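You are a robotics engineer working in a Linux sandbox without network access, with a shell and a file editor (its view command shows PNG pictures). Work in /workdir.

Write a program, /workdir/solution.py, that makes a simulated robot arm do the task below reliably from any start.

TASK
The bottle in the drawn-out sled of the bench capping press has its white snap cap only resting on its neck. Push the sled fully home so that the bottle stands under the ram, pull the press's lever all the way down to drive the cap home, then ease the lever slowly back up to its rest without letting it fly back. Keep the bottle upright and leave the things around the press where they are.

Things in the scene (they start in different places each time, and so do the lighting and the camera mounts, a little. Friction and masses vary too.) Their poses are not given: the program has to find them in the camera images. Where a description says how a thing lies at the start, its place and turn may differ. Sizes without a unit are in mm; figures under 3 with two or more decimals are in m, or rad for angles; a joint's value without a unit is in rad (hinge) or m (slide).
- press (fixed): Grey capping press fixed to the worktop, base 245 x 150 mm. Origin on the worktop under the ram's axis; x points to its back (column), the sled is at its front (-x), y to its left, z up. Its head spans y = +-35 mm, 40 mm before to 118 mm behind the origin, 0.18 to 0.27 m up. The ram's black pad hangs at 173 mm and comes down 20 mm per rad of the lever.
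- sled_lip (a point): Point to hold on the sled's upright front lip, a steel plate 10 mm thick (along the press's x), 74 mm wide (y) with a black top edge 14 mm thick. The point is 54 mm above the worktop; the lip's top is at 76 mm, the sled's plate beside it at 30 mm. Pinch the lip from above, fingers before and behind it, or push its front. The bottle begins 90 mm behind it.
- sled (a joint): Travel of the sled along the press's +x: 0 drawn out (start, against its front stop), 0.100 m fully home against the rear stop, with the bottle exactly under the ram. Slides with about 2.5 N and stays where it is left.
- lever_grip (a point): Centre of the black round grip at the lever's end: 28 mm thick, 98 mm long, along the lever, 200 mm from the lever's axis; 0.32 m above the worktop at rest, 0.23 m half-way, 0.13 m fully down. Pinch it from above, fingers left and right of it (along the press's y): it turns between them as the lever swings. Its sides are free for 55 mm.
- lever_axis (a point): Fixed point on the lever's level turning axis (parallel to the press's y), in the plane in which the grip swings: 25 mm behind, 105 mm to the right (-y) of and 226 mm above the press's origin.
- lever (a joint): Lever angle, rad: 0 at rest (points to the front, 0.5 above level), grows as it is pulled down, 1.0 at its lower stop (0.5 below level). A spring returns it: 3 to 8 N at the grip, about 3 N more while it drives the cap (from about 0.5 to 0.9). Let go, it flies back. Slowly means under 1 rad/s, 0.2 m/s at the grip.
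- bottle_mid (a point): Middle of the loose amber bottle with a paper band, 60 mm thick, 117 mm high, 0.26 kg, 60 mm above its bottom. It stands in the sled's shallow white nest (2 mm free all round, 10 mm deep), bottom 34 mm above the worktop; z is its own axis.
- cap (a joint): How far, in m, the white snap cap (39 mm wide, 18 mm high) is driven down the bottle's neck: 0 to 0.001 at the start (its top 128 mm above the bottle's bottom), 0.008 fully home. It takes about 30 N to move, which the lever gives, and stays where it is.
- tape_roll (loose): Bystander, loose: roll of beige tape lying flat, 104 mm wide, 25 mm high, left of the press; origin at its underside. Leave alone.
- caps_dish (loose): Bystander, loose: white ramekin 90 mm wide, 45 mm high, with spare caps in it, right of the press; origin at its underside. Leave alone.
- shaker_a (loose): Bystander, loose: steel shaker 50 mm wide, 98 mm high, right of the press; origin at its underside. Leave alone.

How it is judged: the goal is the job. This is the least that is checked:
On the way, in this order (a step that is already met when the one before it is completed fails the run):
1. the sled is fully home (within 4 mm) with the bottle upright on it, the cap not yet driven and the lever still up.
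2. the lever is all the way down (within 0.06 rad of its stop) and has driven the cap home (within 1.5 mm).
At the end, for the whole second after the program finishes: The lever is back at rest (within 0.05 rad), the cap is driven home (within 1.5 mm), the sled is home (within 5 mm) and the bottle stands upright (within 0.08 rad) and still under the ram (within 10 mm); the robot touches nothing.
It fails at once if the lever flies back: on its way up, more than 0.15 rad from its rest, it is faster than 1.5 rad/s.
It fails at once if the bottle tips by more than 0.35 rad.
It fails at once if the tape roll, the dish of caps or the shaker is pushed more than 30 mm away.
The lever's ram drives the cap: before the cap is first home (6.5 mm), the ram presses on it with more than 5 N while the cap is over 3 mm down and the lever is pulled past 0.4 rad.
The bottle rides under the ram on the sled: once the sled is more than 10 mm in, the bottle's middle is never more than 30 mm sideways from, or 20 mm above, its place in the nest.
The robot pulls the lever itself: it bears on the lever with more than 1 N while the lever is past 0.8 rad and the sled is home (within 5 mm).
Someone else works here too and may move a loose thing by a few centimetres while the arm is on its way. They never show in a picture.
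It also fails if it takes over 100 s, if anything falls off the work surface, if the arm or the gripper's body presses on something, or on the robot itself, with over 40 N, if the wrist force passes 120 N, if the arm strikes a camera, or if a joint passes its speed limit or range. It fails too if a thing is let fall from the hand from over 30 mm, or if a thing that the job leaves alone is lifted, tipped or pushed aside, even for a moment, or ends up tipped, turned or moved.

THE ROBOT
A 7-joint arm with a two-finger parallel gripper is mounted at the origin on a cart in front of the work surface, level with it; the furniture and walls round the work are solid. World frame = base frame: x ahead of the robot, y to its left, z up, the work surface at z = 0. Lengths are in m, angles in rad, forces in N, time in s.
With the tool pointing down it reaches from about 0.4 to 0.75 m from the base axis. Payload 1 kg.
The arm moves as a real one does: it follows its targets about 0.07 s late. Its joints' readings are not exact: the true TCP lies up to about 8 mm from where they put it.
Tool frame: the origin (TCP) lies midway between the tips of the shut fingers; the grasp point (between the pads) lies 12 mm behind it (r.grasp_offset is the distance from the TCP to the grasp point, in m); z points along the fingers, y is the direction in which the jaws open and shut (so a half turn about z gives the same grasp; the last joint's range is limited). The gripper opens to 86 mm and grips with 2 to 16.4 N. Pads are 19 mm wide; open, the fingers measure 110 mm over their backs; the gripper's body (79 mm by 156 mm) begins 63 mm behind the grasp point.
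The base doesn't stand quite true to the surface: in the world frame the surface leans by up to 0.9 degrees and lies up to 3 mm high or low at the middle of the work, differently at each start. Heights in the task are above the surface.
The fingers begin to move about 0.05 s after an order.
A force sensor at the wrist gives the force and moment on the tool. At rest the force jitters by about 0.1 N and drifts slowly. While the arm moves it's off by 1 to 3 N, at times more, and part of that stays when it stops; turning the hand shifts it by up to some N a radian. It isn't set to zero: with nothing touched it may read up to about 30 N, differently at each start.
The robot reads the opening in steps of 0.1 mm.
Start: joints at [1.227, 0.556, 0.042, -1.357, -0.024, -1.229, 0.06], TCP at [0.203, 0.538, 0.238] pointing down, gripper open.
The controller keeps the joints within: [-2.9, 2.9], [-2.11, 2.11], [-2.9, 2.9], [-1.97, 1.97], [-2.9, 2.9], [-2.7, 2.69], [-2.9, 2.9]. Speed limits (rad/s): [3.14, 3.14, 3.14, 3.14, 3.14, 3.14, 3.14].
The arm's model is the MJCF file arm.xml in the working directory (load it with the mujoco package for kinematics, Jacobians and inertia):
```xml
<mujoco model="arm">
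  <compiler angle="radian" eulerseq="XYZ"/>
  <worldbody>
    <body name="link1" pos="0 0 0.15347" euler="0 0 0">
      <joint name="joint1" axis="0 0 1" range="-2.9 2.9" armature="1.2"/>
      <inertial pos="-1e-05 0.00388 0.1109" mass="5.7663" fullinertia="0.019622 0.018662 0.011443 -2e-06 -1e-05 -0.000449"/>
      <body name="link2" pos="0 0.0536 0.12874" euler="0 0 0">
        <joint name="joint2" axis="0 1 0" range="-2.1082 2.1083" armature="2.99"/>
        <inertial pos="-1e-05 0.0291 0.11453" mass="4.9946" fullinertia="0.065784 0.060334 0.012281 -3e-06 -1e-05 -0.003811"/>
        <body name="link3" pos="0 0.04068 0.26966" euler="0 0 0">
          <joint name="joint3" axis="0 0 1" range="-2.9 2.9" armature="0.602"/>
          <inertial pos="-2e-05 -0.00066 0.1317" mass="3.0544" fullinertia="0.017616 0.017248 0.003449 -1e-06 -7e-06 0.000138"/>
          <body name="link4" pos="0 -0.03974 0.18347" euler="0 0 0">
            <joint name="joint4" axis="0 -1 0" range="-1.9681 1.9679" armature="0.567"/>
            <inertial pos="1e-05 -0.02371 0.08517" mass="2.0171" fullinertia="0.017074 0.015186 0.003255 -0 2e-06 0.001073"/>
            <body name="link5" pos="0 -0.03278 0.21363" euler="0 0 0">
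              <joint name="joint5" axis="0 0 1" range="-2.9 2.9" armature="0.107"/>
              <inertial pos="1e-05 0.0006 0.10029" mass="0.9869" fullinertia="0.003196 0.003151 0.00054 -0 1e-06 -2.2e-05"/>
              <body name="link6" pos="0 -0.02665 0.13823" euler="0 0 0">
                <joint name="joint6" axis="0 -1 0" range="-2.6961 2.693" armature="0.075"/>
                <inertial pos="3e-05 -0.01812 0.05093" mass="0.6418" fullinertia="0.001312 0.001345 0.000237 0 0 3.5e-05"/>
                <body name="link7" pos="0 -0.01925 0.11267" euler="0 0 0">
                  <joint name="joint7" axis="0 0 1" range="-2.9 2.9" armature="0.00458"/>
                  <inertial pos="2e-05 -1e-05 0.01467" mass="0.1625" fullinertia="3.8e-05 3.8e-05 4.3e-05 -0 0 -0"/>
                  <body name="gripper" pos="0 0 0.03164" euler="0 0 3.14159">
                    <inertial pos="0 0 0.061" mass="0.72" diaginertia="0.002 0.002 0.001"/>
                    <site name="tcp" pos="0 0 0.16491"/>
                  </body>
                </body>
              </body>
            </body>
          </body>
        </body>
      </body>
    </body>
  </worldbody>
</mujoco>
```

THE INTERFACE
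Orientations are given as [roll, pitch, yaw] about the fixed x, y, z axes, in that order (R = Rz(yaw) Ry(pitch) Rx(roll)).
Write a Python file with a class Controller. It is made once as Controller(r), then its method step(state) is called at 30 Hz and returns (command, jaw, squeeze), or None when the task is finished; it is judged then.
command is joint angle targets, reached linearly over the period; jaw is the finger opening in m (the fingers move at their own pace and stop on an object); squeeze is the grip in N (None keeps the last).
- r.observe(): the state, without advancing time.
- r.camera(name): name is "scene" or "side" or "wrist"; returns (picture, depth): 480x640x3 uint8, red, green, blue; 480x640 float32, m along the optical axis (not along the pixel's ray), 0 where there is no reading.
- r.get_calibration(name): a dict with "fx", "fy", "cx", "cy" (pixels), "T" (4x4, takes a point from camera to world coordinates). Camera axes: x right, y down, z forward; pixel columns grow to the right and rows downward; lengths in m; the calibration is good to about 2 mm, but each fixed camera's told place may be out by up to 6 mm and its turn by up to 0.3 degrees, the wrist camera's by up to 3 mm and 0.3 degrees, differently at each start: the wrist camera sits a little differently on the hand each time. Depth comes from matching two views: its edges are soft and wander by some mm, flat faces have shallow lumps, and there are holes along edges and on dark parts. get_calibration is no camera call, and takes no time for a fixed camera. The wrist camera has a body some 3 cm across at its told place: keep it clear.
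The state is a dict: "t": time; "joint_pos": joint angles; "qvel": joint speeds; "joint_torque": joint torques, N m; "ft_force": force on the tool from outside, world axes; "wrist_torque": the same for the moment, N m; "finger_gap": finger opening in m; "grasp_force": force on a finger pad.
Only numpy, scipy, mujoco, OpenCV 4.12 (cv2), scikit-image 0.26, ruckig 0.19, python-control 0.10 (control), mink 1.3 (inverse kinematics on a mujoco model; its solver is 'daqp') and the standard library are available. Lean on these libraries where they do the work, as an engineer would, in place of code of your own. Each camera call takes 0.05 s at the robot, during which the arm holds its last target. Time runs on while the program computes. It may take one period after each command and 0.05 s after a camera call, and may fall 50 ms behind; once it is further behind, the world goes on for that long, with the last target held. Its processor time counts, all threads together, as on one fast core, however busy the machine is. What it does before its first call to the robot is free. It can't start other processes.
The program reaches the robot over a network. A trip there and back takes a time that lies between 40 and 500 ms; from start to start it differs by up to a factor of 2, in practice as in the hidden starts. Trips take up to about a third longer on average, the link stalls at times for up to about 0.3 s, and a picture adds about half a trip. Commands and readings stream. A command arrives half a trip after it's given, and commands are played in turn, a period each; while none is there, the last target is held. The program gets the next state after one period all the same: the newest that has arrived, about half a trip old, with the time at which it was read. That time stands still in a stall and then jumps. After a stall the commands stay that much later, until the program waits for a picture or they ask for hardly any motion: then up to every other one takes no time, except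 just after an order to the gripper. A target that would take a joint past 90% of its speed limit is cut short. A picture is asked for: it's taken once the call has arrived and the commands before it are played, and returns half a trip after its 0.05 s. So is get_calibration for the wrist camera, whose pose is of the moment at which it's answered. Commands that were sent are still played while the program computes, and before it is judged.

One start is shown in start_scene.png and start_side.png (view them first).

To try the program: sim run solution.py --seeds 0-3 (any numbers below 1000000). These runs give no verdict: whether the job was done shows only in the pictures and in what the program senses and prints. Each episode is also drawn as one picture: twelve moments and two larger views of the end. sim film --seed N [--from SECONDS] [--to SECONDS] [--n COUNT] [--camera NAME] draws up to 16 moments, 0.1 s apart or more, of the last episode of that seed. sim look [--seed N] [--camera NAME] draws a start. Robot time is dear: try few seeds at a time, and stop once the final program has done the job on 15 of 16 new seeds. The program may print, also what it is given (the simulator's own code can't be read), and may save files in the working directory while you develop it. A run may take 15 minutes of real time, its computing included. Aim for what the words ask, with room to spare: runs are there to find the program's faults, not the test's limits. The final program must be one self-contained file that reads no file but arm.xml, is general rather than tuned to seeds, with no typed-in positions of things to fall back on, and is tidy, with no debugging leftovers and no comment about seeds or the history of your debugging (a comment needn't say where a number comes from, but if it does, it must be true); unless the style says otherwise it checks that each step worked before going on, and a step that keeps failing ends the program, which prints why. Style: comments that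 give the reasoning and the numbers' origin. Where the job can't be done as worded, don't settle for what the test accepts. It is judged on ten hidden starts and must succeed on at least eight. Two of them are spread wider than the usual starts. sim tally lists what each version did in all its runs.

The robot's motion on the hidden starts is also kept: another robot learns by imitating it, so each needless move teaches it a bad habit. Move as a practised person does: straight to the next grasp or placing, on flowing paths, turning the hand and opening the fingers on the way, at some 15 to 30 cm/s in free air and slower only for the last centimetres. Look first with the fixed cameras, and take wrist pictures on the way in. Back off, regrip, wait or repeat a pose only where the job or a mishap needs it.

View /workdir/start_scene.png

View /workdir/start_side.png

```bash
cd /workdir; ls -la; sim --help; sim run --help; sim look --help; sim film --help; nproc
```

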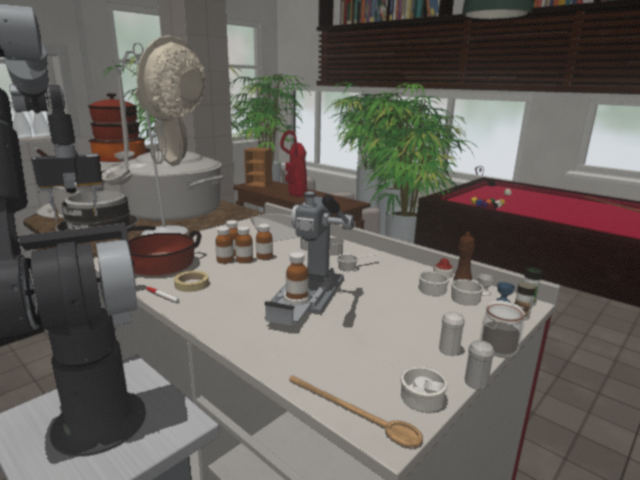

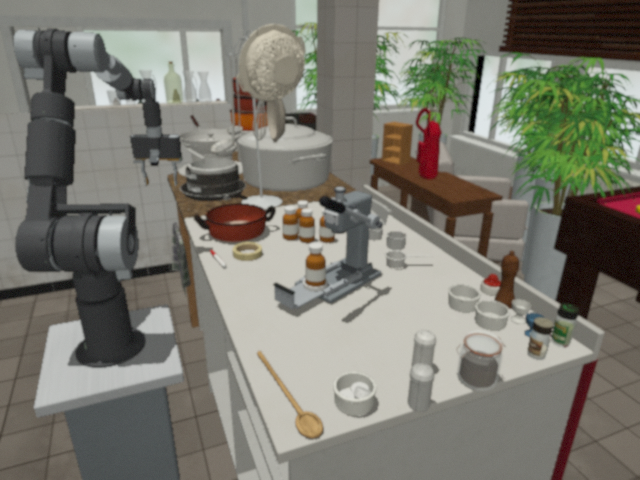

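```text
total 868
drwxr-xr-x  3 agent agent   4096 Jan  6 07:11 .
drwxr-xr-x 23 root  root    4096 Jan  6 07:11 ..
-rw-r--r--  1 agent agent   2420 Jan  1  1970 arm.xml
drwxr-xr-x  2 agent agent   4096 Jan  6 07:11 pics
-rw-r--r--  1 agent agent 417367 Jan  1  1970 start_scene.png
-rw-r--r--  1 agent agent 453515 Jan  1  1970 start_side.png
usage: sim [-h] {run,look,film,tally} ...

positional arguments:
  {run,look,film,tally}

options:
  -h, --help            show this help message and exit
usage: sim run [-h] [--seeds SEEDS] [--film] program

positional arguments:
  program

options:
  -h, --help     show this help message and exit
  --seeds SEEDS
  --film
usage: sim look [-h] [--seed SEED] [--camera CAMERA]

options:
  -h, --help       show this help message and exit
  --seed SEED
  --camera CAMERA
usage: sim film [-h] [--seed SEED] [--from START] [--to STOP] [--n N]
                [--camera CAMERA]

options:
  -h, --help       show this help message and exit
  --seed SEED
  --from START
  --to STOP
  --n N
  --camera CAMERA
4
```

```bash
cd /workdir; mkdir -p data; cat > grab.py <<'E'
import numpy as np, pickle, time, os
class Controller:
    def __init__(s,r):
        s.r=r
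        d={}
        d['s0']=r.observe()
        for n in ['scene','side','wrist']:
            d[n]=r.camera(n)+(r.get_calibration(n),)
            print(n,r.observe()['t'],d[n][2])
        print(d['s0'], r.grasp_offset, [a for a in dir(r) if a[0]!='_'])
        k=len(os.listdir('data'))
        pickle.dump(d,open('data/g%d_%d.pkl'%(k,int(d['scene'][0].sum())%10000),'wb'))
    def step(s,st): return None
E
time sim run grab.py --seeds 0-7; ls data pics
```

```text
seed 0: ran (2.53 s)
  peaks (forces smoothed over 0.04 s; joint_speed as a share of its limit): {'wrist_N': 0.15, 'joint_speed': 0.0}
  printed:
    scene 0.2417 {'fx': 444.4946710165978, 'fy': 444.4946710165978, 'cx': 316.7229500508123, 'cy': 241.16156836000712, 'T': array([[ 0.67366113, -0.2732634 ,  0.68666425, -0.22300307],
           [-0.73810173, -0.20195922,  0.6437533 , -0.75235179],
           [-0.03723604, -0.94049965, -0.33774826,  0.58965213],
           [ 0.        ,  0.        ,  0.        ,  1.        ]])}
    side 0.5917 {'fx': 476.7700625339588, 'fy': 476.7700625339588, 'cx': 326.6773527331963, 'cy': 236.7585103478079, 'T': array([[ 0.9083266 , -0.1786968 ,  0.37816695,  0.08177501],
           [-0.41746609, -0.33159451,  0.84603023, -1.11282383],
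           [-0.02578481, -0.92634364, -0.37579597,  0.69387283],
           [ 0.        ,  0.        ,  0.        ,  1.        ]])}
    wrist 1.1417 {'fx': 439.206322976778, 'fy': 439.206322976778, 'cx': 308.6811808895166, 'cy': 236.30716382065205, 'T': array([[ 0.93615025, -0.33410366, -0.10953287,  0.23288863],
           [-0.35159373, -0.89143911, -0.28586389,  0.60813545],
           [-0.00213371,  0.30612262, -0.9519897 ,  0.37818665],
           [ 0.        ,  0.        ,  0.        ,  1.        ]])}
    {'t': 0.0, 'joint_pos': array([ 1.22652731,  0.55586897,  0.04358103, -1.36539742, -0.0216212 ,
           -1.22923622,  0.06030802]), 'qvel': array([-6.98985667e-03, -1.41067630e-03, -4.86550649e-03, -1.32428474e-04,
           -9.19626271e-04,  2.86907285e-03,  2.32733413e-05]), 'joint_torque': array([-1.21319298e-01, -4.02188227e+01, -1.79626538e+00,  8.95031019e+00,
           -6.33645644e-01, -3.65797807e-02,  1.28767020e-02]), 'ft_force': array([  3.68945263,   6.92569119, -11.58997902]), 'wrist_torque': array([ 0.16806323, -0.22003926, -0.08096775]), 'grasp_force': 0.0, 'finger_gap': 0.085493} 0.0115 ['Unreachable', 'camera', 'get_calibration', 'grasp_offset', 'observe']
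seed 1: ran (2.84 s)
  peaks (forces smoothed over 0.04 s; joint_speed as a share of its limit): {'wrist_N': 0.11, 'joint_speed': 0.0}
  printed:
    scene 0.2917 {'fx': 444.4946710165978, 'fy': 444.4946710165978, 'cx': 316.7229500508123, 'cy': 241.16156836000712, 'T': array([[ 0.67715728, -0.26685037,  0.68574696, -0.19952141],
           [-0.73574774, -0.23091851,  0.63667252, -0.72852555],
           [-0.01154463, -0.93566421, -0.35270271,  0.60601681],
           [ 0.        ,  0.        ,  0.        ,  1.        ]])}
    side 0.725 {'fx': 476.7700625339588, 'fy': 476.7700625339588, 'cx': 326.6773527331963, 'cy': 236.7585103478079, 'T': array([[ 0.91351209, -0.18788878,  0.36082332,  0.10821348],
           [-0.406266  , -0.37542595,  0.8330686 , -1.1014029 ],
           [-0.02106181, -0.90760849, -0.41928896,  0.73034956],
           [ 0.        ,  0.        ,  0.        ,  1.        ]])}
    wrist 1.4167 {'fx': 439.206322976778, 'fy': 439.206322976778, 'cx': 308.6811808895166, 'cy': 236.30716382065205, 'T': array([[ 0.93620342, -0.33470957, -0.10720381,  0.23345741],
           [-0.35144829, -0.89389928, -0.2782592 ,  0.61048408],
           [-0.00269339,  0.29818381, -0.95450467,  0.38164393],
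           [ 0.        ,  0.        ,  0.        ,  1.        ]])}
    {'t': 0.0, 'joint_pos': array([ 1.22687177,  0.55587561,  0.04366983, -1.35715187, -0.02150892,
           -1.22940287,  0.0603002 ]), 'qvel': array([-0.00848211, -0.00068239, -0.00165286,  0.00336963, -0.00111669,
            0.00058638,  0.00083491]), 'joint_torque': array([-3.97452395e-01, -3.98742859e+01, -1.79880358e+00,  1.26156818e+01,
           -6.42112979e-01, -5.51380261e-02,  1.25692922e-02]), 'ft_force': array([ 0.98564406, -6.72041767, -2.99181535]), 'wrist_torque': array([-0.06861166,  0.01240093, -0.07698811]), 'grasp_force': 0.0, 'finger_gap': 0.085493} 0.0115 ['Unreachable', 'camera', 'get_calibration', 'grasp_offset', 'observe']
seed 2: ran (2.79 s)
  peaks (forces smoothed over 0.04 s; joint_speed as a share of its limit): {'wrist_N': 0.9, 'joint_speed': 0.01}
  printed:
    scene 0.2917 {'fx': 444.4946710165978, 'fy': 444.4946710165978, 'cx': 316.7229500508123, 'cy': 241.16156836000712, 'T': array([[ 0.67929487, -0.25237093,  0.68910623, -0.2293968 ],
           [-0.73386045, -0.23013946,  0.63912805, -0.75390799],
           [-0.00270681, -0.93986421, -0.3415376 ,  0.59104109],
           [ 0.        ,  0.        ,  0.        ,  1.        ]])}
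    side 0.7167 {'fx': 476.7700625339588, 'fy': 476.7700625339588, 'cx': 326.6773527331963, 'cy': 236.7585103478079, 'T': array([[ 0.91465993, -0.16540064,  0.36883579,  0.10237746],
           [-0.40377211, -0.33069936,  0.85299825, -1.11446079],
           [-0.01911269, -0.92912893, -0.36926162,  0.70516639],
           [ 0.        ,  0.        ,  0.        ,  1.        ]])}
    wrist 1.375 {'fx': 439.206322976778, 'fy': 439.206322976778, 'cx': 308.6811808895166, 'cy': 236.30716382065205, 'T': array([[ 0.93608407, -0.33397574, -0.11048449,  0.23399485],
           [-0.35176813, -0.89084539, -0.2874955 ,  0.61126996],
           [-0.00240807,  0.30798488, -0.9513882 ,  0.37487953],
           [ 0.        ,  0.        ,  0.        ,  1.        ]])}
    {'t': 0.0, 'joint_pos': array([ 1.22655097,  0.56668179,  0.04379323, -1.35829528, -0.02138393,
           -1.22931289,  0.06030125]), 'qvel': array([-0.00134337,  0.01119866,  0.00280062, -0.00663151,  0.00186711,
            0.00256901,  0.00071398]), 'joint_torque': array([-3.39849774e-02, -3.01648298e+01, -1.78177856e+00,  1.23351742e+01,
           -6.22972748e-01, -4.81225975e-02, -1.98557836e-03]), 'ft_force': array([-0.2773299 , -2.46391813, -9.97759751]), 'wrist_torque': array([ 0.08812975,  0.14266218, -0.03980594]), 'grasp_force': 0.0, 'finger_gap': 0.085493} 0.0115 ['Unreachable', 'camera', 'get_calibration', 'grasp_offset', 'observe']
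seed 3: ran (2.45 s)
  peaks (forces smoothed over 0.04 s; joint_speed as a share of its limit): {'wrist_N': 0.2, 'joint_speed': 0.0}
  printed:
    scene 0.2333 {'fx': 444.4946710165978, 'fy': 444.4946710165978, 'cx': 316.7229500508123, 'cy': 241.16156836000712, 'T': array([[ 0.6965804 , -0.21589844,  0.68422482, -0.22714967],
           [-0.71674071, -0.2526383 ,  0.64996665, -0.73860366],
           [ 0.03253461, -0.94316581, -0.33072609,  0.58834219],
           [ 0.        ,  0.        ,  0.        ,  1.        ]])}
    side 0.5417 {'fx': 476.7700625339588, 'fy': 476.7700625339588, 'cx': 326.6773527331963, 'cy': 236.7585103478079, 'T': array([[ 0.91531943, -0.1215147 ,  0.383959  ,  0.07067542],
           [-0.40075104, -0.36918732,  0.83851018, -1.11256542],
           [ 0.03986148, -0.92137663, -0.38662147,  0.7006166 ],
           [ 0.        ,  0.        ,  0.        ,  1.        ]])}
    wrist 1.0583 {'fx': 439.206322976778, 'fy': 439.206322976778, 'cx': 308.6811808895166, 'cy': 236.30716382065205, 'T': array([[ 0.93596911, -0.33538284, -0.1071456 ,  0.23391074],
           [-0.35207351, -0.89368404, -0.27816019,  0.61031523],
           [-0.00246416,  0.29807247, -0.95454006,  0.38167389],
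           [ 0.        ,  0.        ,  0.        ,  1.        ]])}
    {'t': 0.0, 'joint_pos': array([ 1.2261393 ,  0.55587886,  0.04339828, -1.35714297, -0.0217251 ,
           -1.22931485,  0.06030209]), 'qvel': array([-0.00326081,  0.00083012, -0.00243334,  0.00011986, -0.00123159,
           -0.00118333, -0.00018527]), 'joint_torque': array([ 3.82009875e-01, -4.02766886e+01, -1.59495783e+00,  1.25042771e+01,
           -6.04069391e-01, -1.28700155e-02,  1.57389180e-02]), 'ft_force': array([3.30482622, 0.0712294 , 0.47371097]), 'wrist_torque': array([ 0.0005344 , -0.04943333, -0.03060299]), 'grasp_force': 0.0, 'finger_gap': 0.085493} 0.0115 ['Unreachable', 'camera', 'get_calibration', 'grasp_offset', 'observe']
seed 4: ran (2.53 s)
  peaks (forces smoothed over 0.04 s; joint_speed as a share of its limit): {'wrist_N': 0.89, 'joint_speed': 0.01}
  printed:
    scene 0.25 {'fx': 444.4946710165978, 'fy': 444.4946710165978, 'cx': 316.7229500508123, 'cy': 241.16156836000712, 'T': array([[ 6.75330166e-01, -2.78233544e-01,  6.83019225e-01,
            -2.06272552e-01],
           [-7.37515534e-01, -2.54849191e-01,  6.25398055e-01,
            -7.23565873e-01],
           [ 6.01795360e-05, -9.26087461e-01, -3.77308907e-01,
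             6.29320668e-01],
           [ 0.00000000e+00,  0.00000000e+00,  0.00000000e+00,
             1.00000000e+00]])}
    side 0.5917 {'fx': 476.7700625339588, 'fy': 476.7700625339588, 'cx': 326.6773527331963, 'cy': 236.7585103478079, 'T': array([[ 0.9117386 , -0.15296344,  0.38122816,  0.09463393],
           [-0.41057553, -0.36797265,  0.83428045, -1.0987983 ],
           [ 0.01266713, -0.91716864, -0.39829791,  0.73441717],
           [ 0.        ,  0.        ,  0.        ,  1.        ]])}
    wrist 1.1333 {'fx': 439.206322976778, 'fy': 439.206322976778, 'cx': 308.6811808895166, 'cy': 236.30716382065205, 'T': array([[ 0.93616694, -0.33370955, -0.11058662,  0.2338082 ],
           [-0.3515468 , -0.89086852, -0.28769449,  0.6112873 ],
           [-0.00251174,  0.30820644, -0.95131618,  0.37482938],
           [ 0.        ,  0.        ,  0.        ,  1.        ]])}
    {'t': 0.0, 'joint_pos': array([ 1.22683289,  0.56651716,  0.04384483, -1.35827633, -0.02130208,
           -1.22943789,  0.06029421]), 'qvel': array([-4.69298604e-03,  9.64583809e-03,  3.88137613e-04, -4.19341378e-03,
            1.61702443e-03,  2.21699303e-03,  8.46754536e-05]), 'joint_torque': array([-3.69849809e-01, -2.97329372e+01, -1.84811447e+00,  1.24363930e+01,
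           -6.44876600e-01,  6.15077360e-04, -5.68185633e-03]), 'ft_force': array([-8.32081769, -0.77282081, -2.47272873]), 'wrist_torque': array([ 0.01927973,  0.24911054, -0.08141954]), 'grasp_force': 0.0, 'finger_gap': 0.085493} 0.0115 ['Unreachable', 'camera', 'get_calibration', 'grasp_offset', 'observe']
seed 5: ran (2.83 s)
  peaks (forces smoothed over 0.04 s; joint_speed as a share of its limit): {'wrist_N': 1.54, 'joint_speed': 0.01}
  printed:
    scene 0.2917 {'fx': 444.4946710165978, 'fy': 444.4946710165978, 'cx': 316.7229500508123, 'cy': 241.16156836000712, 'T': array([[ 0.66767449, -0.25081271,  0.70093064, -0.21609295],
           [-0.74410196, -0.19591432,  0.63869386, -0.72733605],
           [-0.02287018, -0.94800346, -0.31743722,  0.58427436],
           [ 0.        ,  0.        ,  0.        ,  1.        ]])}
    side 0.7167 {'fx': 476.7700625339588, 'fy': 476.7700625339588, 'cx': 326.6773527331963, 'cy': 236.7585103478079, 'T': array([[ 0.92260999, -0.1653087 ,  0.34851663,  0.1103262 ],
           [-0.38493387, -0.33640075,  0.85945357, -1.1212382 ],
           [-0.02483389, -0.92709631, -0.37399961,  0.69423103],
           [ 0.        ,  0.        ,  0.        ,  1.        ]])}
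    wrist 1.4083 {'fx': 439.206322976778, 'fy': 439.206322976778, 'cx': 308.6811808895166, 'cy': 236.30716382065205, 'T': array([[ 0.93617874, -0.33296875, -0.11269952,  0.23316614],
           [-0.35151855, -0.88859011, -0.29469023,  0.60911541],
           [-0.00202104,  0.31549869, -0.94892386,  0.3716453 ],
           [ 0.        ,  0.        ,  0.        ,  1.        ]])}
    {'t': 0.0, 'joint_pos': array([ 1.22661916,  0.56706775,  0.04393986, -1.36624293, -0.02122995,
           -1.22928641,  0.06029305]), 'qvel': array([-0.00375709,  0.00750267,  0.00130378, -0.00714775,  0.00152967,
           -0.00277182, -0.00138238]), 'joint_torque': array([-4.89423220e-02, -3.01540173e+01, -1.80952352e+00,  8.80766041e+00,
           -6.34115439e-01, -7.03592775e-02,  1.85751573e-02]), 'ft_force': array([ 1.51600399, -8.12095729, -1.61277988]), 'wrist_torque': array([-0.47751687, -0.15337374,  0.34643453]), 'grasp_force': 0.0, 'finger_gap': 0.085493} 0.0115 ['Unreachable', 'camera', 'get_calibration', 'grasp_offset', 'observe']
seed 6: ran (2.88 s)
  peaks (forces smoothed over 0.04 s; joint_speed as a share of its limit): {'wrist_N': 1.55, 'joint_speed': 0.01}
  printed:
    scene 0.3 {'fx': 444.4946710165978, 'fy': 444.4946710165978, 'cx': 316.7229500508123, 'cy': 241.16156836000712, 'T': array([[ 0.67258851, -0.28062817,  0.68474267, -0.19875788],
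           [-0.73948253, -0.2197231 ,  0.63630759, -0.72115725],
           [-0.02811206, -0.93432842, -0.35530286,  0.62734443],
           [ 0.        ,  0.        ,  0.        ,  1.        ]])}
    side 0.7417 {'fx': 476.7700625339588, 'fy': 476.7700625339588, 'cx': 326.6773527331963, 'cy': 236.7585103478079, 'T': array([[ 0.91642356, -0.16254027,  0.36571646,  0.09222606],
           [-0.40017621, -0.36032827,  0.84262835, -1.11395079],
           [-0.00518306, -0.91855549, -0.39525807,  0.72940132],
           [ 0.        ,  0.        ,  0.        ,  1.        ]])}
    wrist 1.4417 {'fx': 439.206322976778, 'fy': 439.206322976778, 'cx': 308.6811808895166, 'cy': 236.30716382065205, 'T': array([[ 0.93626285, -0.33269291, -0.11281537,  0.23297327],
           [-0.35129385, -0.88859642, -0.29493904,  0.60911779],
           [-0.00212321,  0.31577181, -0.94883278,  0.37156235],
           [ 0.        ,  0.        ,  0.        ,  1.        ]])}
    {'t': 0.0, 'joint_pos': array([ 1.22687569,  0.5669388 ,  0.04399699, -1.36632333, -0.02116386,
           -1.22937285,  0.06030055]), 'qvel': array([-0.00332762,  0.00843666, -0.00034773, -0.00620176,  0.00141629,
           -0.00063464,  0.0004599 ]), 'joint_torque': array([-4.30113534e-01, -2.97668593e+01, -1.88590774e+00,  8.91499778e+00,
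           -6.55915127e-01, -3.52611459e-02,  2.81803196e-03]), 'ft_force': array([-3.54689132,  9.26887091,  1.01811629]), 'wrist_torque': array([0.24506053, 0.08711863, 0.0624893 ]), 'grasp_force': 0.0, 'finger_gap': 0.085493} 0.0115 ['Unreachable', 'camera', 'get_calibration', 'grasp_offset', 'observe']
seed 7: ran (2.48 s)
  peaks (forces smoothed over 0.04 s; joint_speed as a share of its limit): {'wrist_N': 0.16, 'joint_speed': 0.0}
  printed:
    scene 0.2333 {'fx': 444.4946710165978, 'fy': 444.4946710165978, 'cx': 316.7229500508123, 'cy': 241.16156836000712, 'T': array([[ 0.65905509, -0.24332603,  0.71164515, -0.24119079],
           [-0.75184681, -0.18886453,  0.63170924, -0.74784452],
           [-0.01930678, -0.95137933, -0.30741603,  0.5765127 ],
           [ 0.        ,  0.        ,  0.        ,  1.        ]])}
    side 0.5667 {'fx': 476.7700625339588, 'fy': 476.7700625339588, 'cx': 326.6773527331963, 'cy': 236.7585103478079, 'T': array([[ 0.91965114, -0.12180209,  0.37337116,  0.07856275],
           [-0.39214141, -0.33709119,  0.85591743, -1.13437665],
           [ 0.0216076 , -0.93355973, -0.35776995,  0.67866855],
           [ 0.        ,  0.        ,  0.        ,  1.        ]])}
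    wrist 1.0833 {'fx': 439.206322976778, 'fy': 439.206322976778, 'cx': 308.6811808895166, 'cy': 236.30716382065205, 'T': array([[ 0.9360423 , -0.33517669, -0.10715131,  0.23377214],
           [-0.35187828, -0.89377237, -0.2781234 ,  0.61038648],
           [-0.0025484 ,  0.29803949, -0.95455014,  0.38167037],
           [ 0.        ,  0.        ,  0.        ,  1.        ]])}
    {'t': 0.0, 'joint_pos': array([ 1.22636757,  0.55587824,  0.04352734, -1.35715391, -0.02165392,
           -1.22927485,  0.06029972]), 'qvel': array([-0.0048329 , -0.00022987, -0.00050022, -0.00014514, -0.00157988,
            0.00110599, -0.00040094]), 'joint_torque': array([ 1.94041929e-01, -4.04225993e+01, -1.73297676e+00,  1.25076296e+01,
           -6.27718287e-01, -1.16972473e-01,  1.42068788e-02]), 'ft_force': array([ 1.95834153, -6.49982161,  0.70005625]), 'wrist_torque': array([-0.14796837, -0.03641069,  0.01960353]), 'grasp_force': 0.0, 'finger_gap': 0.085493} 0.0115 ['Unreachable', 'camera', 'get_calibration', 'grasp_offset', 'observe']
8 run
data:
g0_1289.pkl
g1_4657.pkl
g2_214.pkl
g3_5569.pkl
g4_2554.pkl
g5_4757.pkl
g6_8937.pkl
g7_8220.pkl

pics:

real	0m13.084s
user	0m0.020s
sys	0m0.008s
```

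```bash
cd /workdir; python -c "import matplotlib; print(matplotlib.__version__)"; cat > v1.py <<'E'
import numpy as np,pickle,glob,cv2
fs=sorted(glob.glob('data/g*'))
def cloud(c):
    im,d,k=c
    v,u=np.mgrid[:480,:640]
    P=np.stack([(u-k['cx'])/k['fx']*d,(v-k['cy'])/k['fy']*d,d],-1)@k['T'][:3,:3].T+k['T'][:3,3]
    return P[d>0],im[d>0]
rows=[];crops=[]
for f in fs:
    D=pickle.load(open(f,'rb'))
    img=np.zeros((450,400,3),np.uint8)
    for n in ['scene','side']:
        P,C=cloud(D[n])
        m=(P[:,0]>0.2)&(P[:,0]<1)&(abs(P[:,1])<.45)&(P[:,2]>0.012)&(P[:,2]<.4)
        P=P[m];o=np.argsort(P[:,2]);P=P[o]
        col=cv2.applyColorMap((P[:,2]/.35*255).clip(0,255).astype(np.uint8)[:,None],cv2.COLORMAP_JET)[:,0]
        img[((.45-P[:,1])*500).astype(int),((P[:,0]-.2)*500).astype(int)]=col
    rows.append(img)
    crops.append(np.vstack([cv2.resize(D[n][0][170:350,230:430,::-1],None,fx=2,fy=2,interpolation=cv2.INTER_CUBIC) for n in ['scene','side']]))
cv2.imwrite('a.png',np.vstack([np.hstack(rows[:4]),np.hstack(rows[4:8])]))
cv2.imwrite('b.png',np.vstack([np.hstack(crops[:4]),np.hstack(crops[4:8])]))
cv2.imwrite('c.png',D['wrist'][0][...,::-1])
E
python v1.py
```

View /workdir/a.png

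View /workdir/b.png

View /workdir/c.png

```text
3.11.2
```

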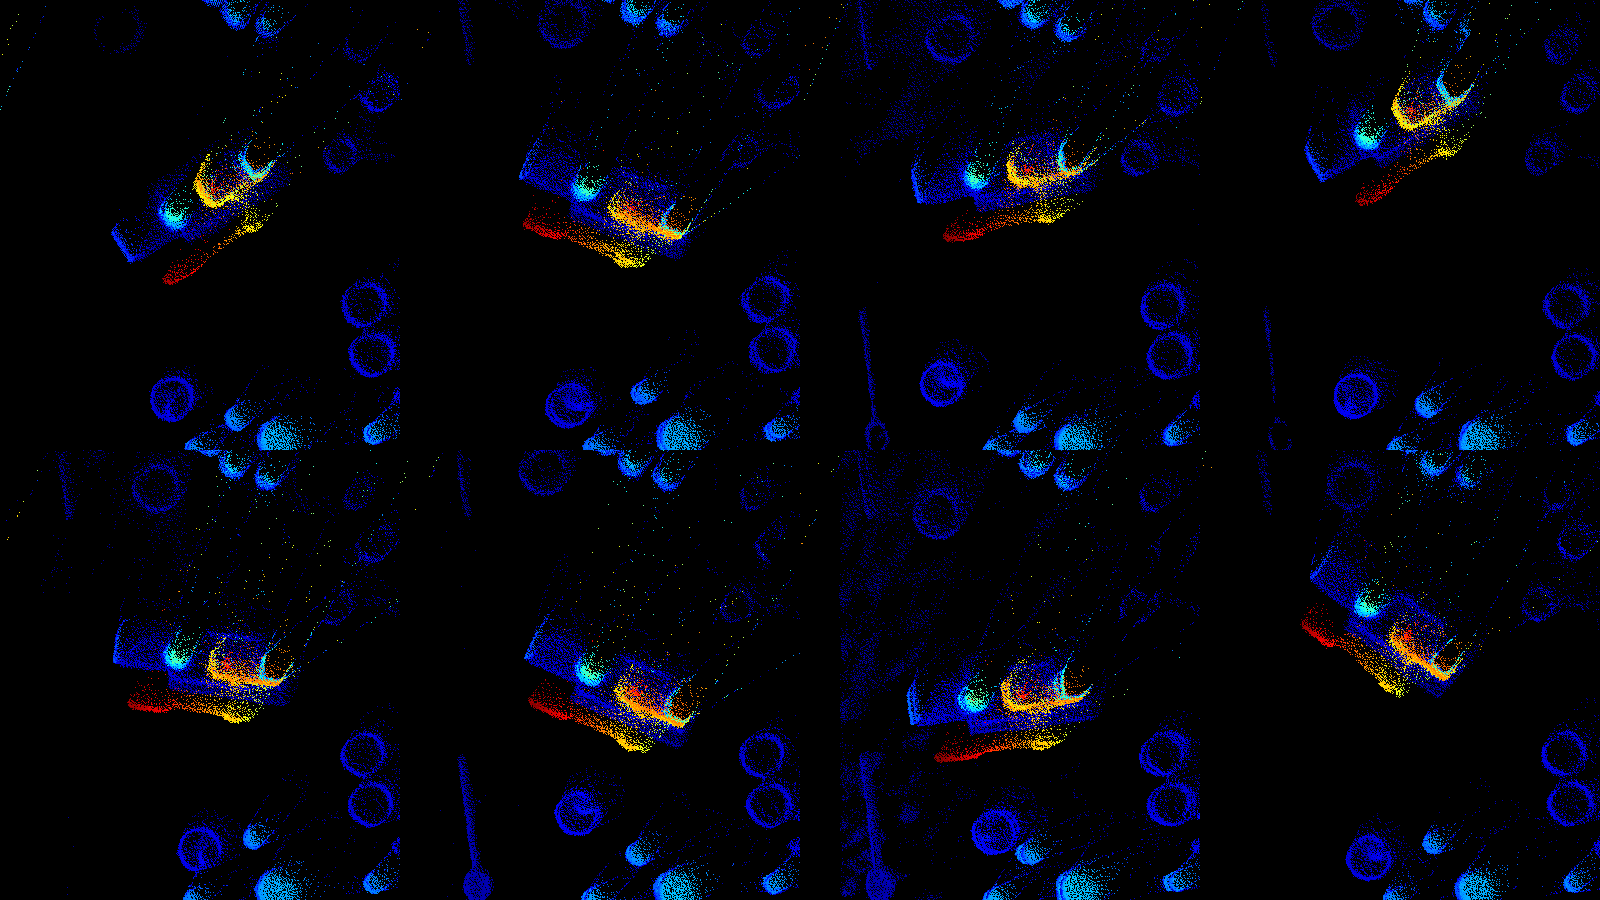

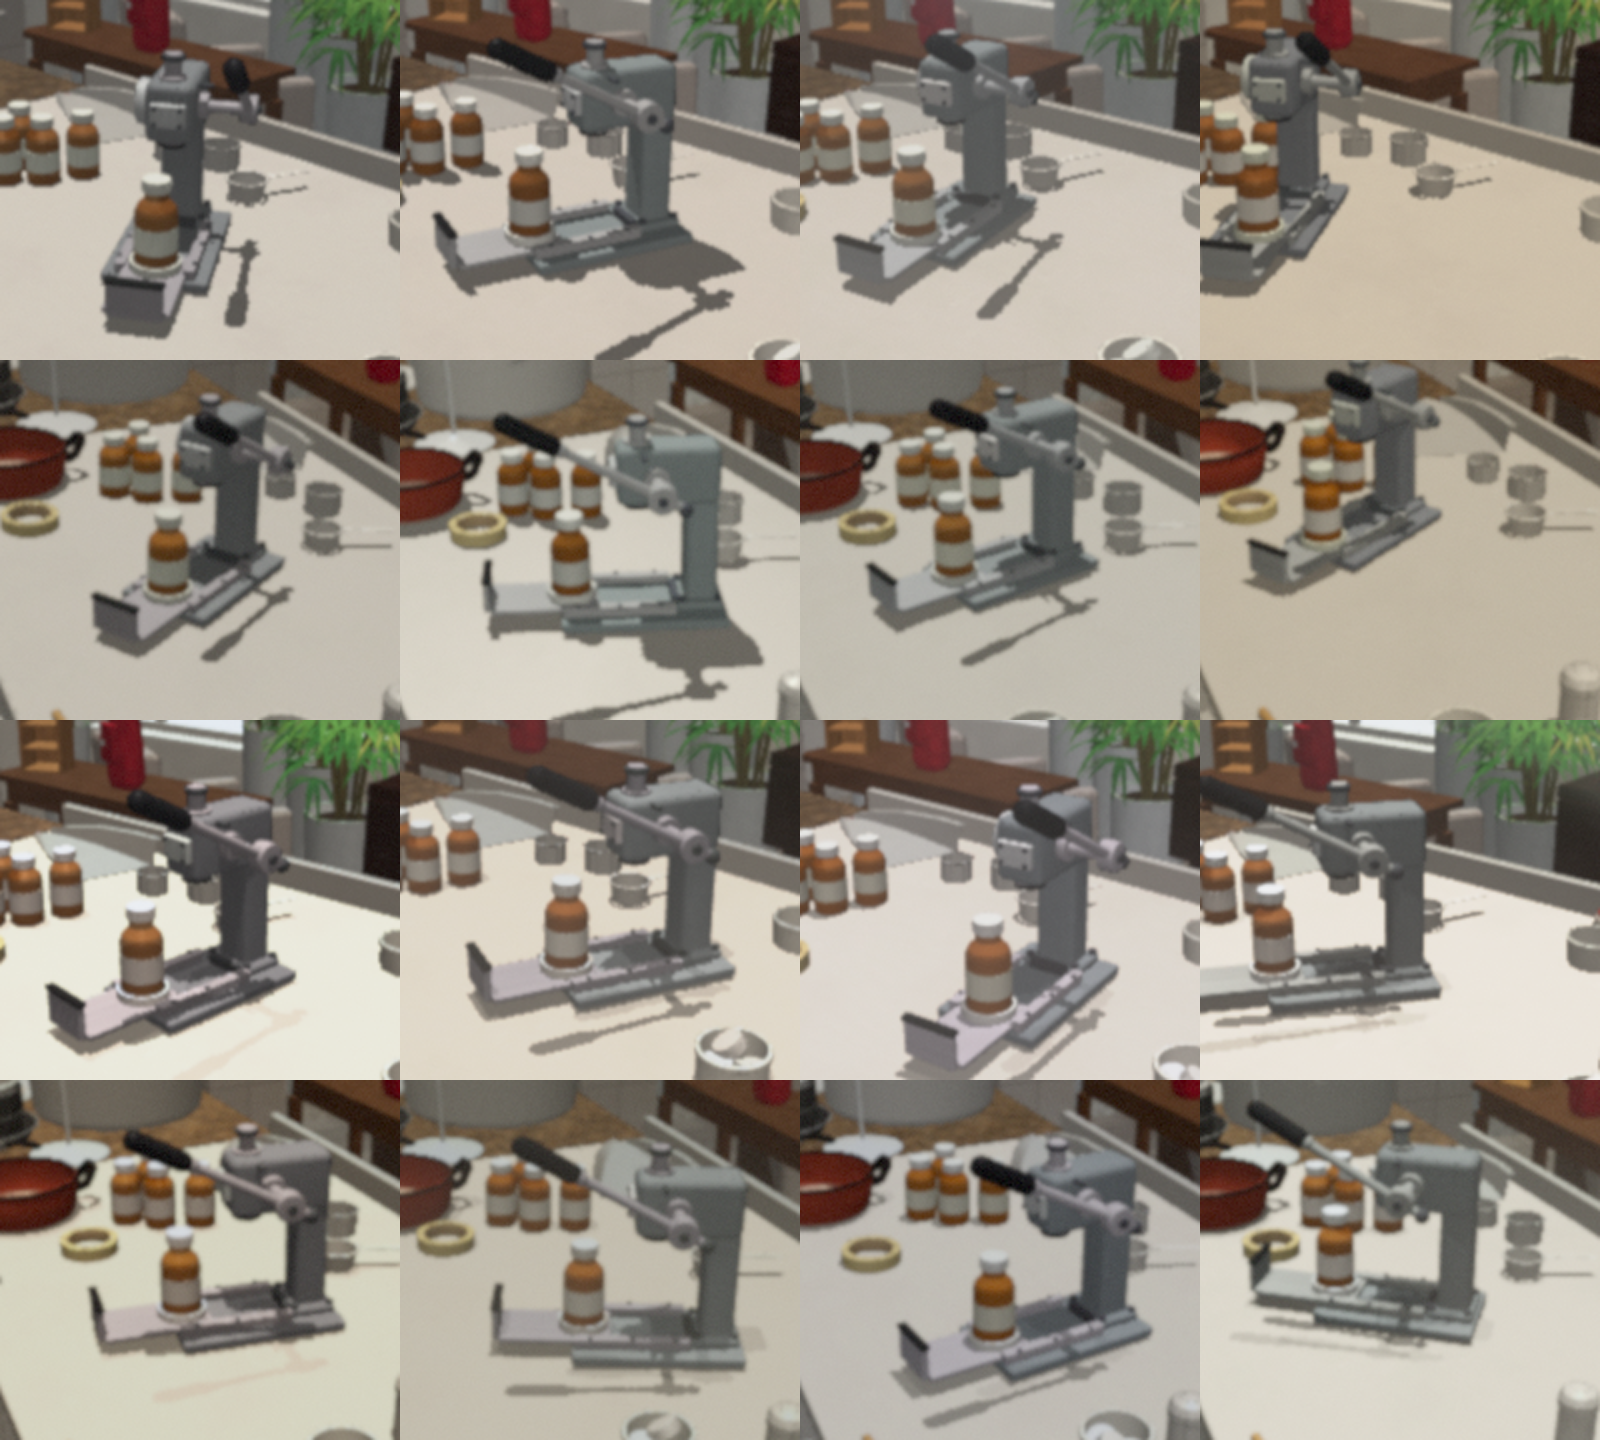

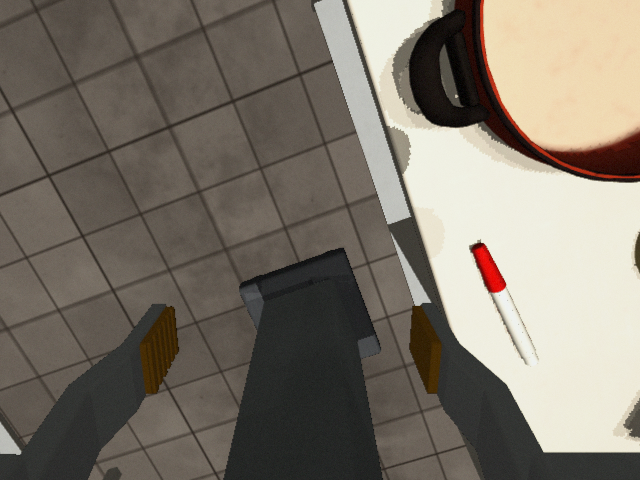

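```bash
cd /workdir; cat > v2.py <<'E'
import numpy as np,pickle,glob,cv2,mujoco
np.set_printoptions(precision=4,suppress=True)
m=mujoco.MjModel.from_xml_path('arm.xml');d=mujoco.MjData(m)
for f in sorted(glob.glob('data/g*')):
    D=pickle.load(open(f,'rb'))
    d.qpos[:]=D['s0']['joint_pos'];mujoco.mj_forward(m,d)
    T=np.eye(4);T[:3,:3]=d.site_xmat[0].reshape(3,3);T[:3,3]=d.site_xpos[0]
    X=np.linalg.inv(T)@D['wrist'][2]['T']
    print(X[:3,3],X[:3,2])
print(T,X)
im,dd,k=D['wrist']
for u,v in [(300,470),(300,400),(300,320),(300,275),(160,350),(425,350),(100,420),(600,470),(200,100)]:
    z=dd[v,u];p=np.array([(u-k['cx'])/k['fx']*z,(v-k['cy'])/k['fy']*z,z,1]);print(u,v,z,k['T']@p,X@p)
cv2.imwrite('c.png',cv2.applyColorMap((dd/1.3*255).clip(0,255).astype(np.uint8),cv2.COLORMAP_JET))
E
python v2.py
```

View /workdir/c.png

```text
[ 0.0786  0.004  -0.1435] [-0.2977  0.0003  0.9547]
[ 0.0788  0.0042 -0.1443] [-0.2962  0.0005  0.9551]
[ 0.0785  0.0041 -0.1434] [-0.298   0.0003  0.9546]
[ 0.0786  0.0041 -0.1435] [-0.2977  0.0003  0.9547]
[ 0.0787  0.0043 -0.1445] [-0.2958  0.0007  0.9552]
[ 0.0788  0.0043 -0.1441] [-0.2965  0.0005  0.955 ]
[ 0.0787  0.0043 -0.1444] [-0.2961  0.0006  0.9552]
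[ 0.0786  0.004  -0.1435] [-0.2977  0.0003  0.9547]
[[ 0.3527  0.9357 -0.0025  0.2019]
 [ 0.9357 -0.3527  0.0006  0.5383]
 [-0.0004 -0.0025 -1.      0.2382]
 [ 0.      0.      0.      1.    ]] [[ 0.0009 -0.9547 -0.2977  0.0786]
 [ 1.      0.0009  0.0003  0.004 ]
 [ 0.     -0.2977  0.9547 -0.1435]
 [ 0.      0.      0.      1.    ]]
300 470 0.6595965 [ 0.0333  0.1178 -0.1433  1.    ] [-0.4528 -0.0085  0.3817  1.    ]
300 400 0.809386 [ 0.031   0.1213 -0.301   1.    ] [-0.4504 -0.0115  0.5394  1.    ]
300 320 1.1133875 [ 0.0228  0.1188 -0.6178  1.    ] [-0.4554 -0.0175  0.8562  1.    ]
300 275 1.2941883 [ 0.0329  0.1575 -0.8197  1.    ] [-0.4156 -0.0211  1.0581  1.    ]
160 350 0.1418922 [0.1613 0.555  0.2573 1.    ] [ 0.0012 -0.0439 -0.019   1.    ]
425 350 0.13825291 [0.2412 0.5271 0.2603 1.    ] [ 0.0033  0.0407 -0.0222  1.    ]
100 420 0.1154379 [0.1539 0.5544 0.286  1.    ] [-0.0019 -0.0507 -0.0477  1.    ]
600 470 0.07389347 [0.2586 0.5374 0.3227 1.    ] [ 0.0191  0.0531 -0.0847  1.    ]
200 100 1.2380091 [-0.0569  0.7173 -0.9138  1.    ] [ 0.0765 -0.3023  1.1528  1.    ]
```

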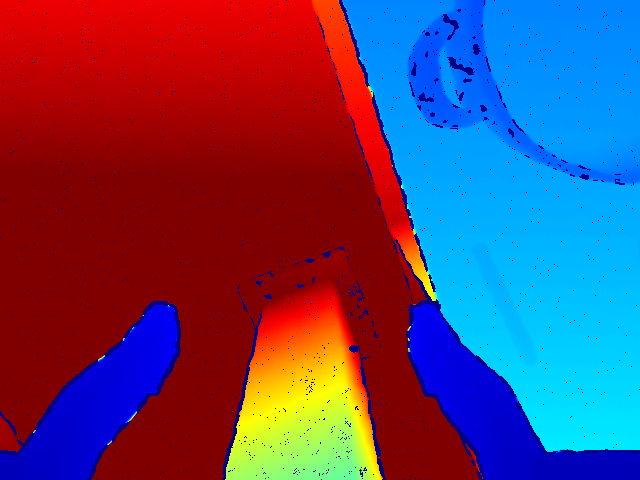

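```bash
cd /workdir; cat > k.py <<'E'
import numpy as np,mujoco,mink,time
from scipy.spatial.transform import Rotation as Ro
from scipy.optimize import least_squares
np.set_printoptions(precision=3,suppress=True,linewidth=150)
m=mujoco.MjModel.from_xml_path('arm.xml');d=mujoco.MjData(m)
def fk(q):
    d.qpos[:]=q;mujoco.mj_kinematics(m,d);return d.site_xpos[0].copy(),d.site_xmat[0].reshape(3,3).copy()
lim=np.array([2.9,2.11,2.9,1.97,2.9,2.69,2.9])-.05
for r in [.36,.38,.40,.42,.44,.46,.5]:
  for q3 in [-.8,-.4,0,.4,.8]:
    def f(q):
        p,R=fk(q);return np.r_[(p-[r,0,.05])*100,R[:2,2],R[1,0],(q[2]-q3)*100]
    s=least_squares(f,[0,.5,q3,-1.8,0,-.9,0],bounds=(-lim,lim));p,R=fk(s.x)
    print(r,q3,s.x,'tool z',R[:,2])
E
python k.py
cat > v3.py <<'E'
import numpy as np,pickle,glob,cv2
import matplotlib; matplotlib.use('Agg'); import matplotlib.pyplot as plt
from scipy.optimize import least_squares
def cloud(c):
    im,d,k=c
    v,u=np.mgrid[:480,:640]
    P=np.stack([(u-k['cx'])/k['fx']*d,(v-k['cy'])/k['fy']*d,d],-1)@k['T'][:3,:3].T+k['T'][:3,3]
    return P[d>0],im[d>0]
fig,ax=plt.subplots(3,2,figsize=(18,18))
for j,f in enumerate([sorted(glob.glob('data/g*'))[i] for i in (1,6)]):
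    D=pickle.load(open(f,'rb'));PP=[];CC=[]
    for n in ['scene','side']:
        P,C=cloud(D[n]);m=(P[:,0]>0.3)&(P[:,0]<.9)&(abs(P[:,1])<.3)&(P[:,2]<.4)&(P[:,2]>-.03);P=P[m];C=C[m]
        t=P[abs(P[:,2])<.02];s=least_squares(lambda a:t[:,2]-a[0]-t[:,:2]@a[1:],[0,0,0],loss='cauchy',f_scale=.002);print(s.x,np.median(abs(s.fun)))
        P[:,2]-=s.x[0]+P[:,:2]@s.x[1:];m=P[:,2]>.006;PP.append(P[m]);CC.append(C[m])
    P=np.vstack(PP);C=np.vstack(CC)/255
    l=P[(P[:,2]>.31)];g=np.median(l,0)
    yaw=[-.37,.13][j];c,s=np.cos(yaw),np.sin(yaw)
    Q=(P-[g[0],g[1],0])@np.array([[c,-s,0],[s,c,0],[0,0,1]])+[-.155,-.108,0]
    m=(abs(Q[:,1])<.16)&(Q[:,0]<.2);Q=Q[m];C=C[m]
    for i,(a,b) in enumerate([(0,1),(0,2),(1,2)]):
        ax[i,j].scatter(Q[:,a],Q[:,b],c=C*.9,s=4);ax[i,j].set_aspect(1);ax[i,j].grid()
plt.tight_layout();plt.savefig('a.png',dpi=90)
E
python v3.py
```

View /workdir/a.png

```text
0.36 -0.8 [ 0.556  0.882 -0.8   -1.92   0.858 -0.828 -0.742] tool z [-0.083  0.008 -0.997]
0.36 -0.4 [ 0.307  0.718 -0.4   -1.92   0.408 -0.797 -0.348] tool z [-0.2    0.035 -0.979]
0.36 0 [ 0.014  0.658 -0.    -1.92   0.079 -0.902 -0.036] tool z [-0.331  0.057 -0.942]
0.36 0.4 [-0.273  0.679  0.4   -1.92  -0.154 -1.06   0.228] tool z [-0.454  0.066 -0.888]
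0.36 0.8 [-0.532  0.782  0.8   -1.92  -0.339 -1.256  0.492] tool z [-0.561  0.061 -0.825]
0.38 -0.8 [ 0.56   0.874 -0.8   -1.92   0.908 -0.774 -0.773] tool z [-0.013  0.001 -1.   ]
0.38 -0.4 [ 0.315  0.708 -0.4   -1.92   0.421 -0.737 -0.351] tool z [-0.132  0.024 -0.991]
0.38 0 [ 0.02   0.644 -0.    -1.92   0.071 -0.845 -0.028] tool z [-0.264  0.048 -0.963]
0.38 0.4 [-0.269  0.66   0.4   -1.92  -0.17  -1.007  0.235] tool z [-0.389  0.058 -0.919]
0.38 0.8 [-0.529  0.756  0.8   -1.92  -0.361 -1.206  0.491] tool z [-0.497  0.055 -0.866]
0.4 -0.8 [ 0.55   0.892 -0.8   -1.874  0.906 -0.789 -0.756] tool z [-0. -0. -1.]
0.4 -0.4 [ 0.323  0.702 -0.4   -1.92   0.436 -0.674 -0.355] tool z [-0.064  0.013 -0.998]
0.4 0 [ 0.027  0.634 -0.    -1.92   0.061 -0.788 -0.017] tool z [-0.199  0.038 -0.979]
0.4 0.4 [-0.264  0.645  0.4   -1.92  -0.19  -0.954  0.245] tool z [-0.324  0.05  -0.945]
0.4 0.8 [-0.527  0.735  0.8   -1.92  -0.385 -1.156  0.495] tool z [-0.433  0.048 -0.9  ]
0.42 -0.8 [ 0.537  0.915 -0.8   -1.816  0.893 -0.818 -0.728] tool z [ 0.  0. -1.]
0.42 -0.4 [ 0.332  0.7   -0.4   -1.918  0.451 -0.613 -0.358] tool z [-0.  0. -1.]
0.42 0 [ 0.034  0.627 -0.    -1.92   0.048 -0.729 -0.002] tool z [-0.135  0.028 -0.99 ]
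0.42 0.4 [-0.259  0.634  0.4   -1.92  -0.212 -0.901  0.26 ] tool z [-0.26   0.041 -0.965]
0.42 0.8 [-0.524  0.718  0.8   -1.92  -0.412 -1.106  0.504] tool z [-0.369  0.041 -0.929]
0.44 -0.8 [ 0.523  0.938 -0.8   -1.758  0.882 -0.847 -0.701] tool z [-0. -0. -1.]
0.44 -0.4 [ 0.324  0.725 -0.4   -1.859  0.443 -0.646 -0.345] tool z [-0.  0. -1.]
0.44 0 [ 0.042  0.624 -0.    -1.92   0.03  -0.669  0.018] tool z [-0.072  0.016 -0.997]
0.44 0.4 [-0.255  0.626  0.4   -1.92  -0.24  -0.847  0.28 ] tool z [-0.197  0.032 -0.98 ]
0.44 0.8 [-0.521  0.705  0.8   -1.92  -0.443 -1.057  0.517] tool z [-0.305  0.034 -0.952]
0.46 -0.8 [ 0.509  0.961 -0.8   -1.698  0.871 -0.877 -0.674] tool z [-0. -0. -1.]
0.46 -0.4 [ 0.315  0.751 -0.4   -1.799  0.436 -0.68  -0.332] tool z [ 0. -0. -1.]
0.46 0 [ 0.051  0.623 -0.    -1.92   0.005 -0.608  0.046] tool z [-0.01   0.002 -1.   ]
0.46 0.4 [-0.25   0.621  0.4   -1.92  -0.272 -0.794  0.305] tool z [-0.136  0.023 -0.991]
0.46 0.8 [-0.518  0.696  0.8   -1.92  -0.478 -1.009  0.534] tool z [-0.243  0.027 -0.97 ]
0.5 -0.8 [ 0.477  1.009 -0.8   -1.575  0.853 -0.937 -0.621] tool z [ 0.  0. -1.]
0.5 -0.4 [ 0.297  0.805 -0.4   -1.675  0.424 -0.75  -0.307] tool z [ 0.  0. -1.]
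0.5 0 [ 0.048  0.674  0.    -1.804 -0.    -0.664  0.048] tool z [ 0.  0. -1.]
0.5 0.4 [-0.239  0.62   0.4   -1.92  -0.358 -0.687  0.377] tool z [-0.016  0.003 -1.   ]
0.5 0.8 [-0.513  0.687  0.8   -1.92  -0.563 -0.914  0.585] tool z [-0.12   0.013 -0.993]
[-0.00370057  0.0024839   0.01483085] 0.0014400932652017526
[-0.00515356  0.0074105   0.0158826 ] 0.001690812418105605
[ 0.01408714 -0.0088877   0.00177779] 0.0013048100425009082
[ 0.0078749  -0.00700285  0.00352471] 0.0016800893806420397
```

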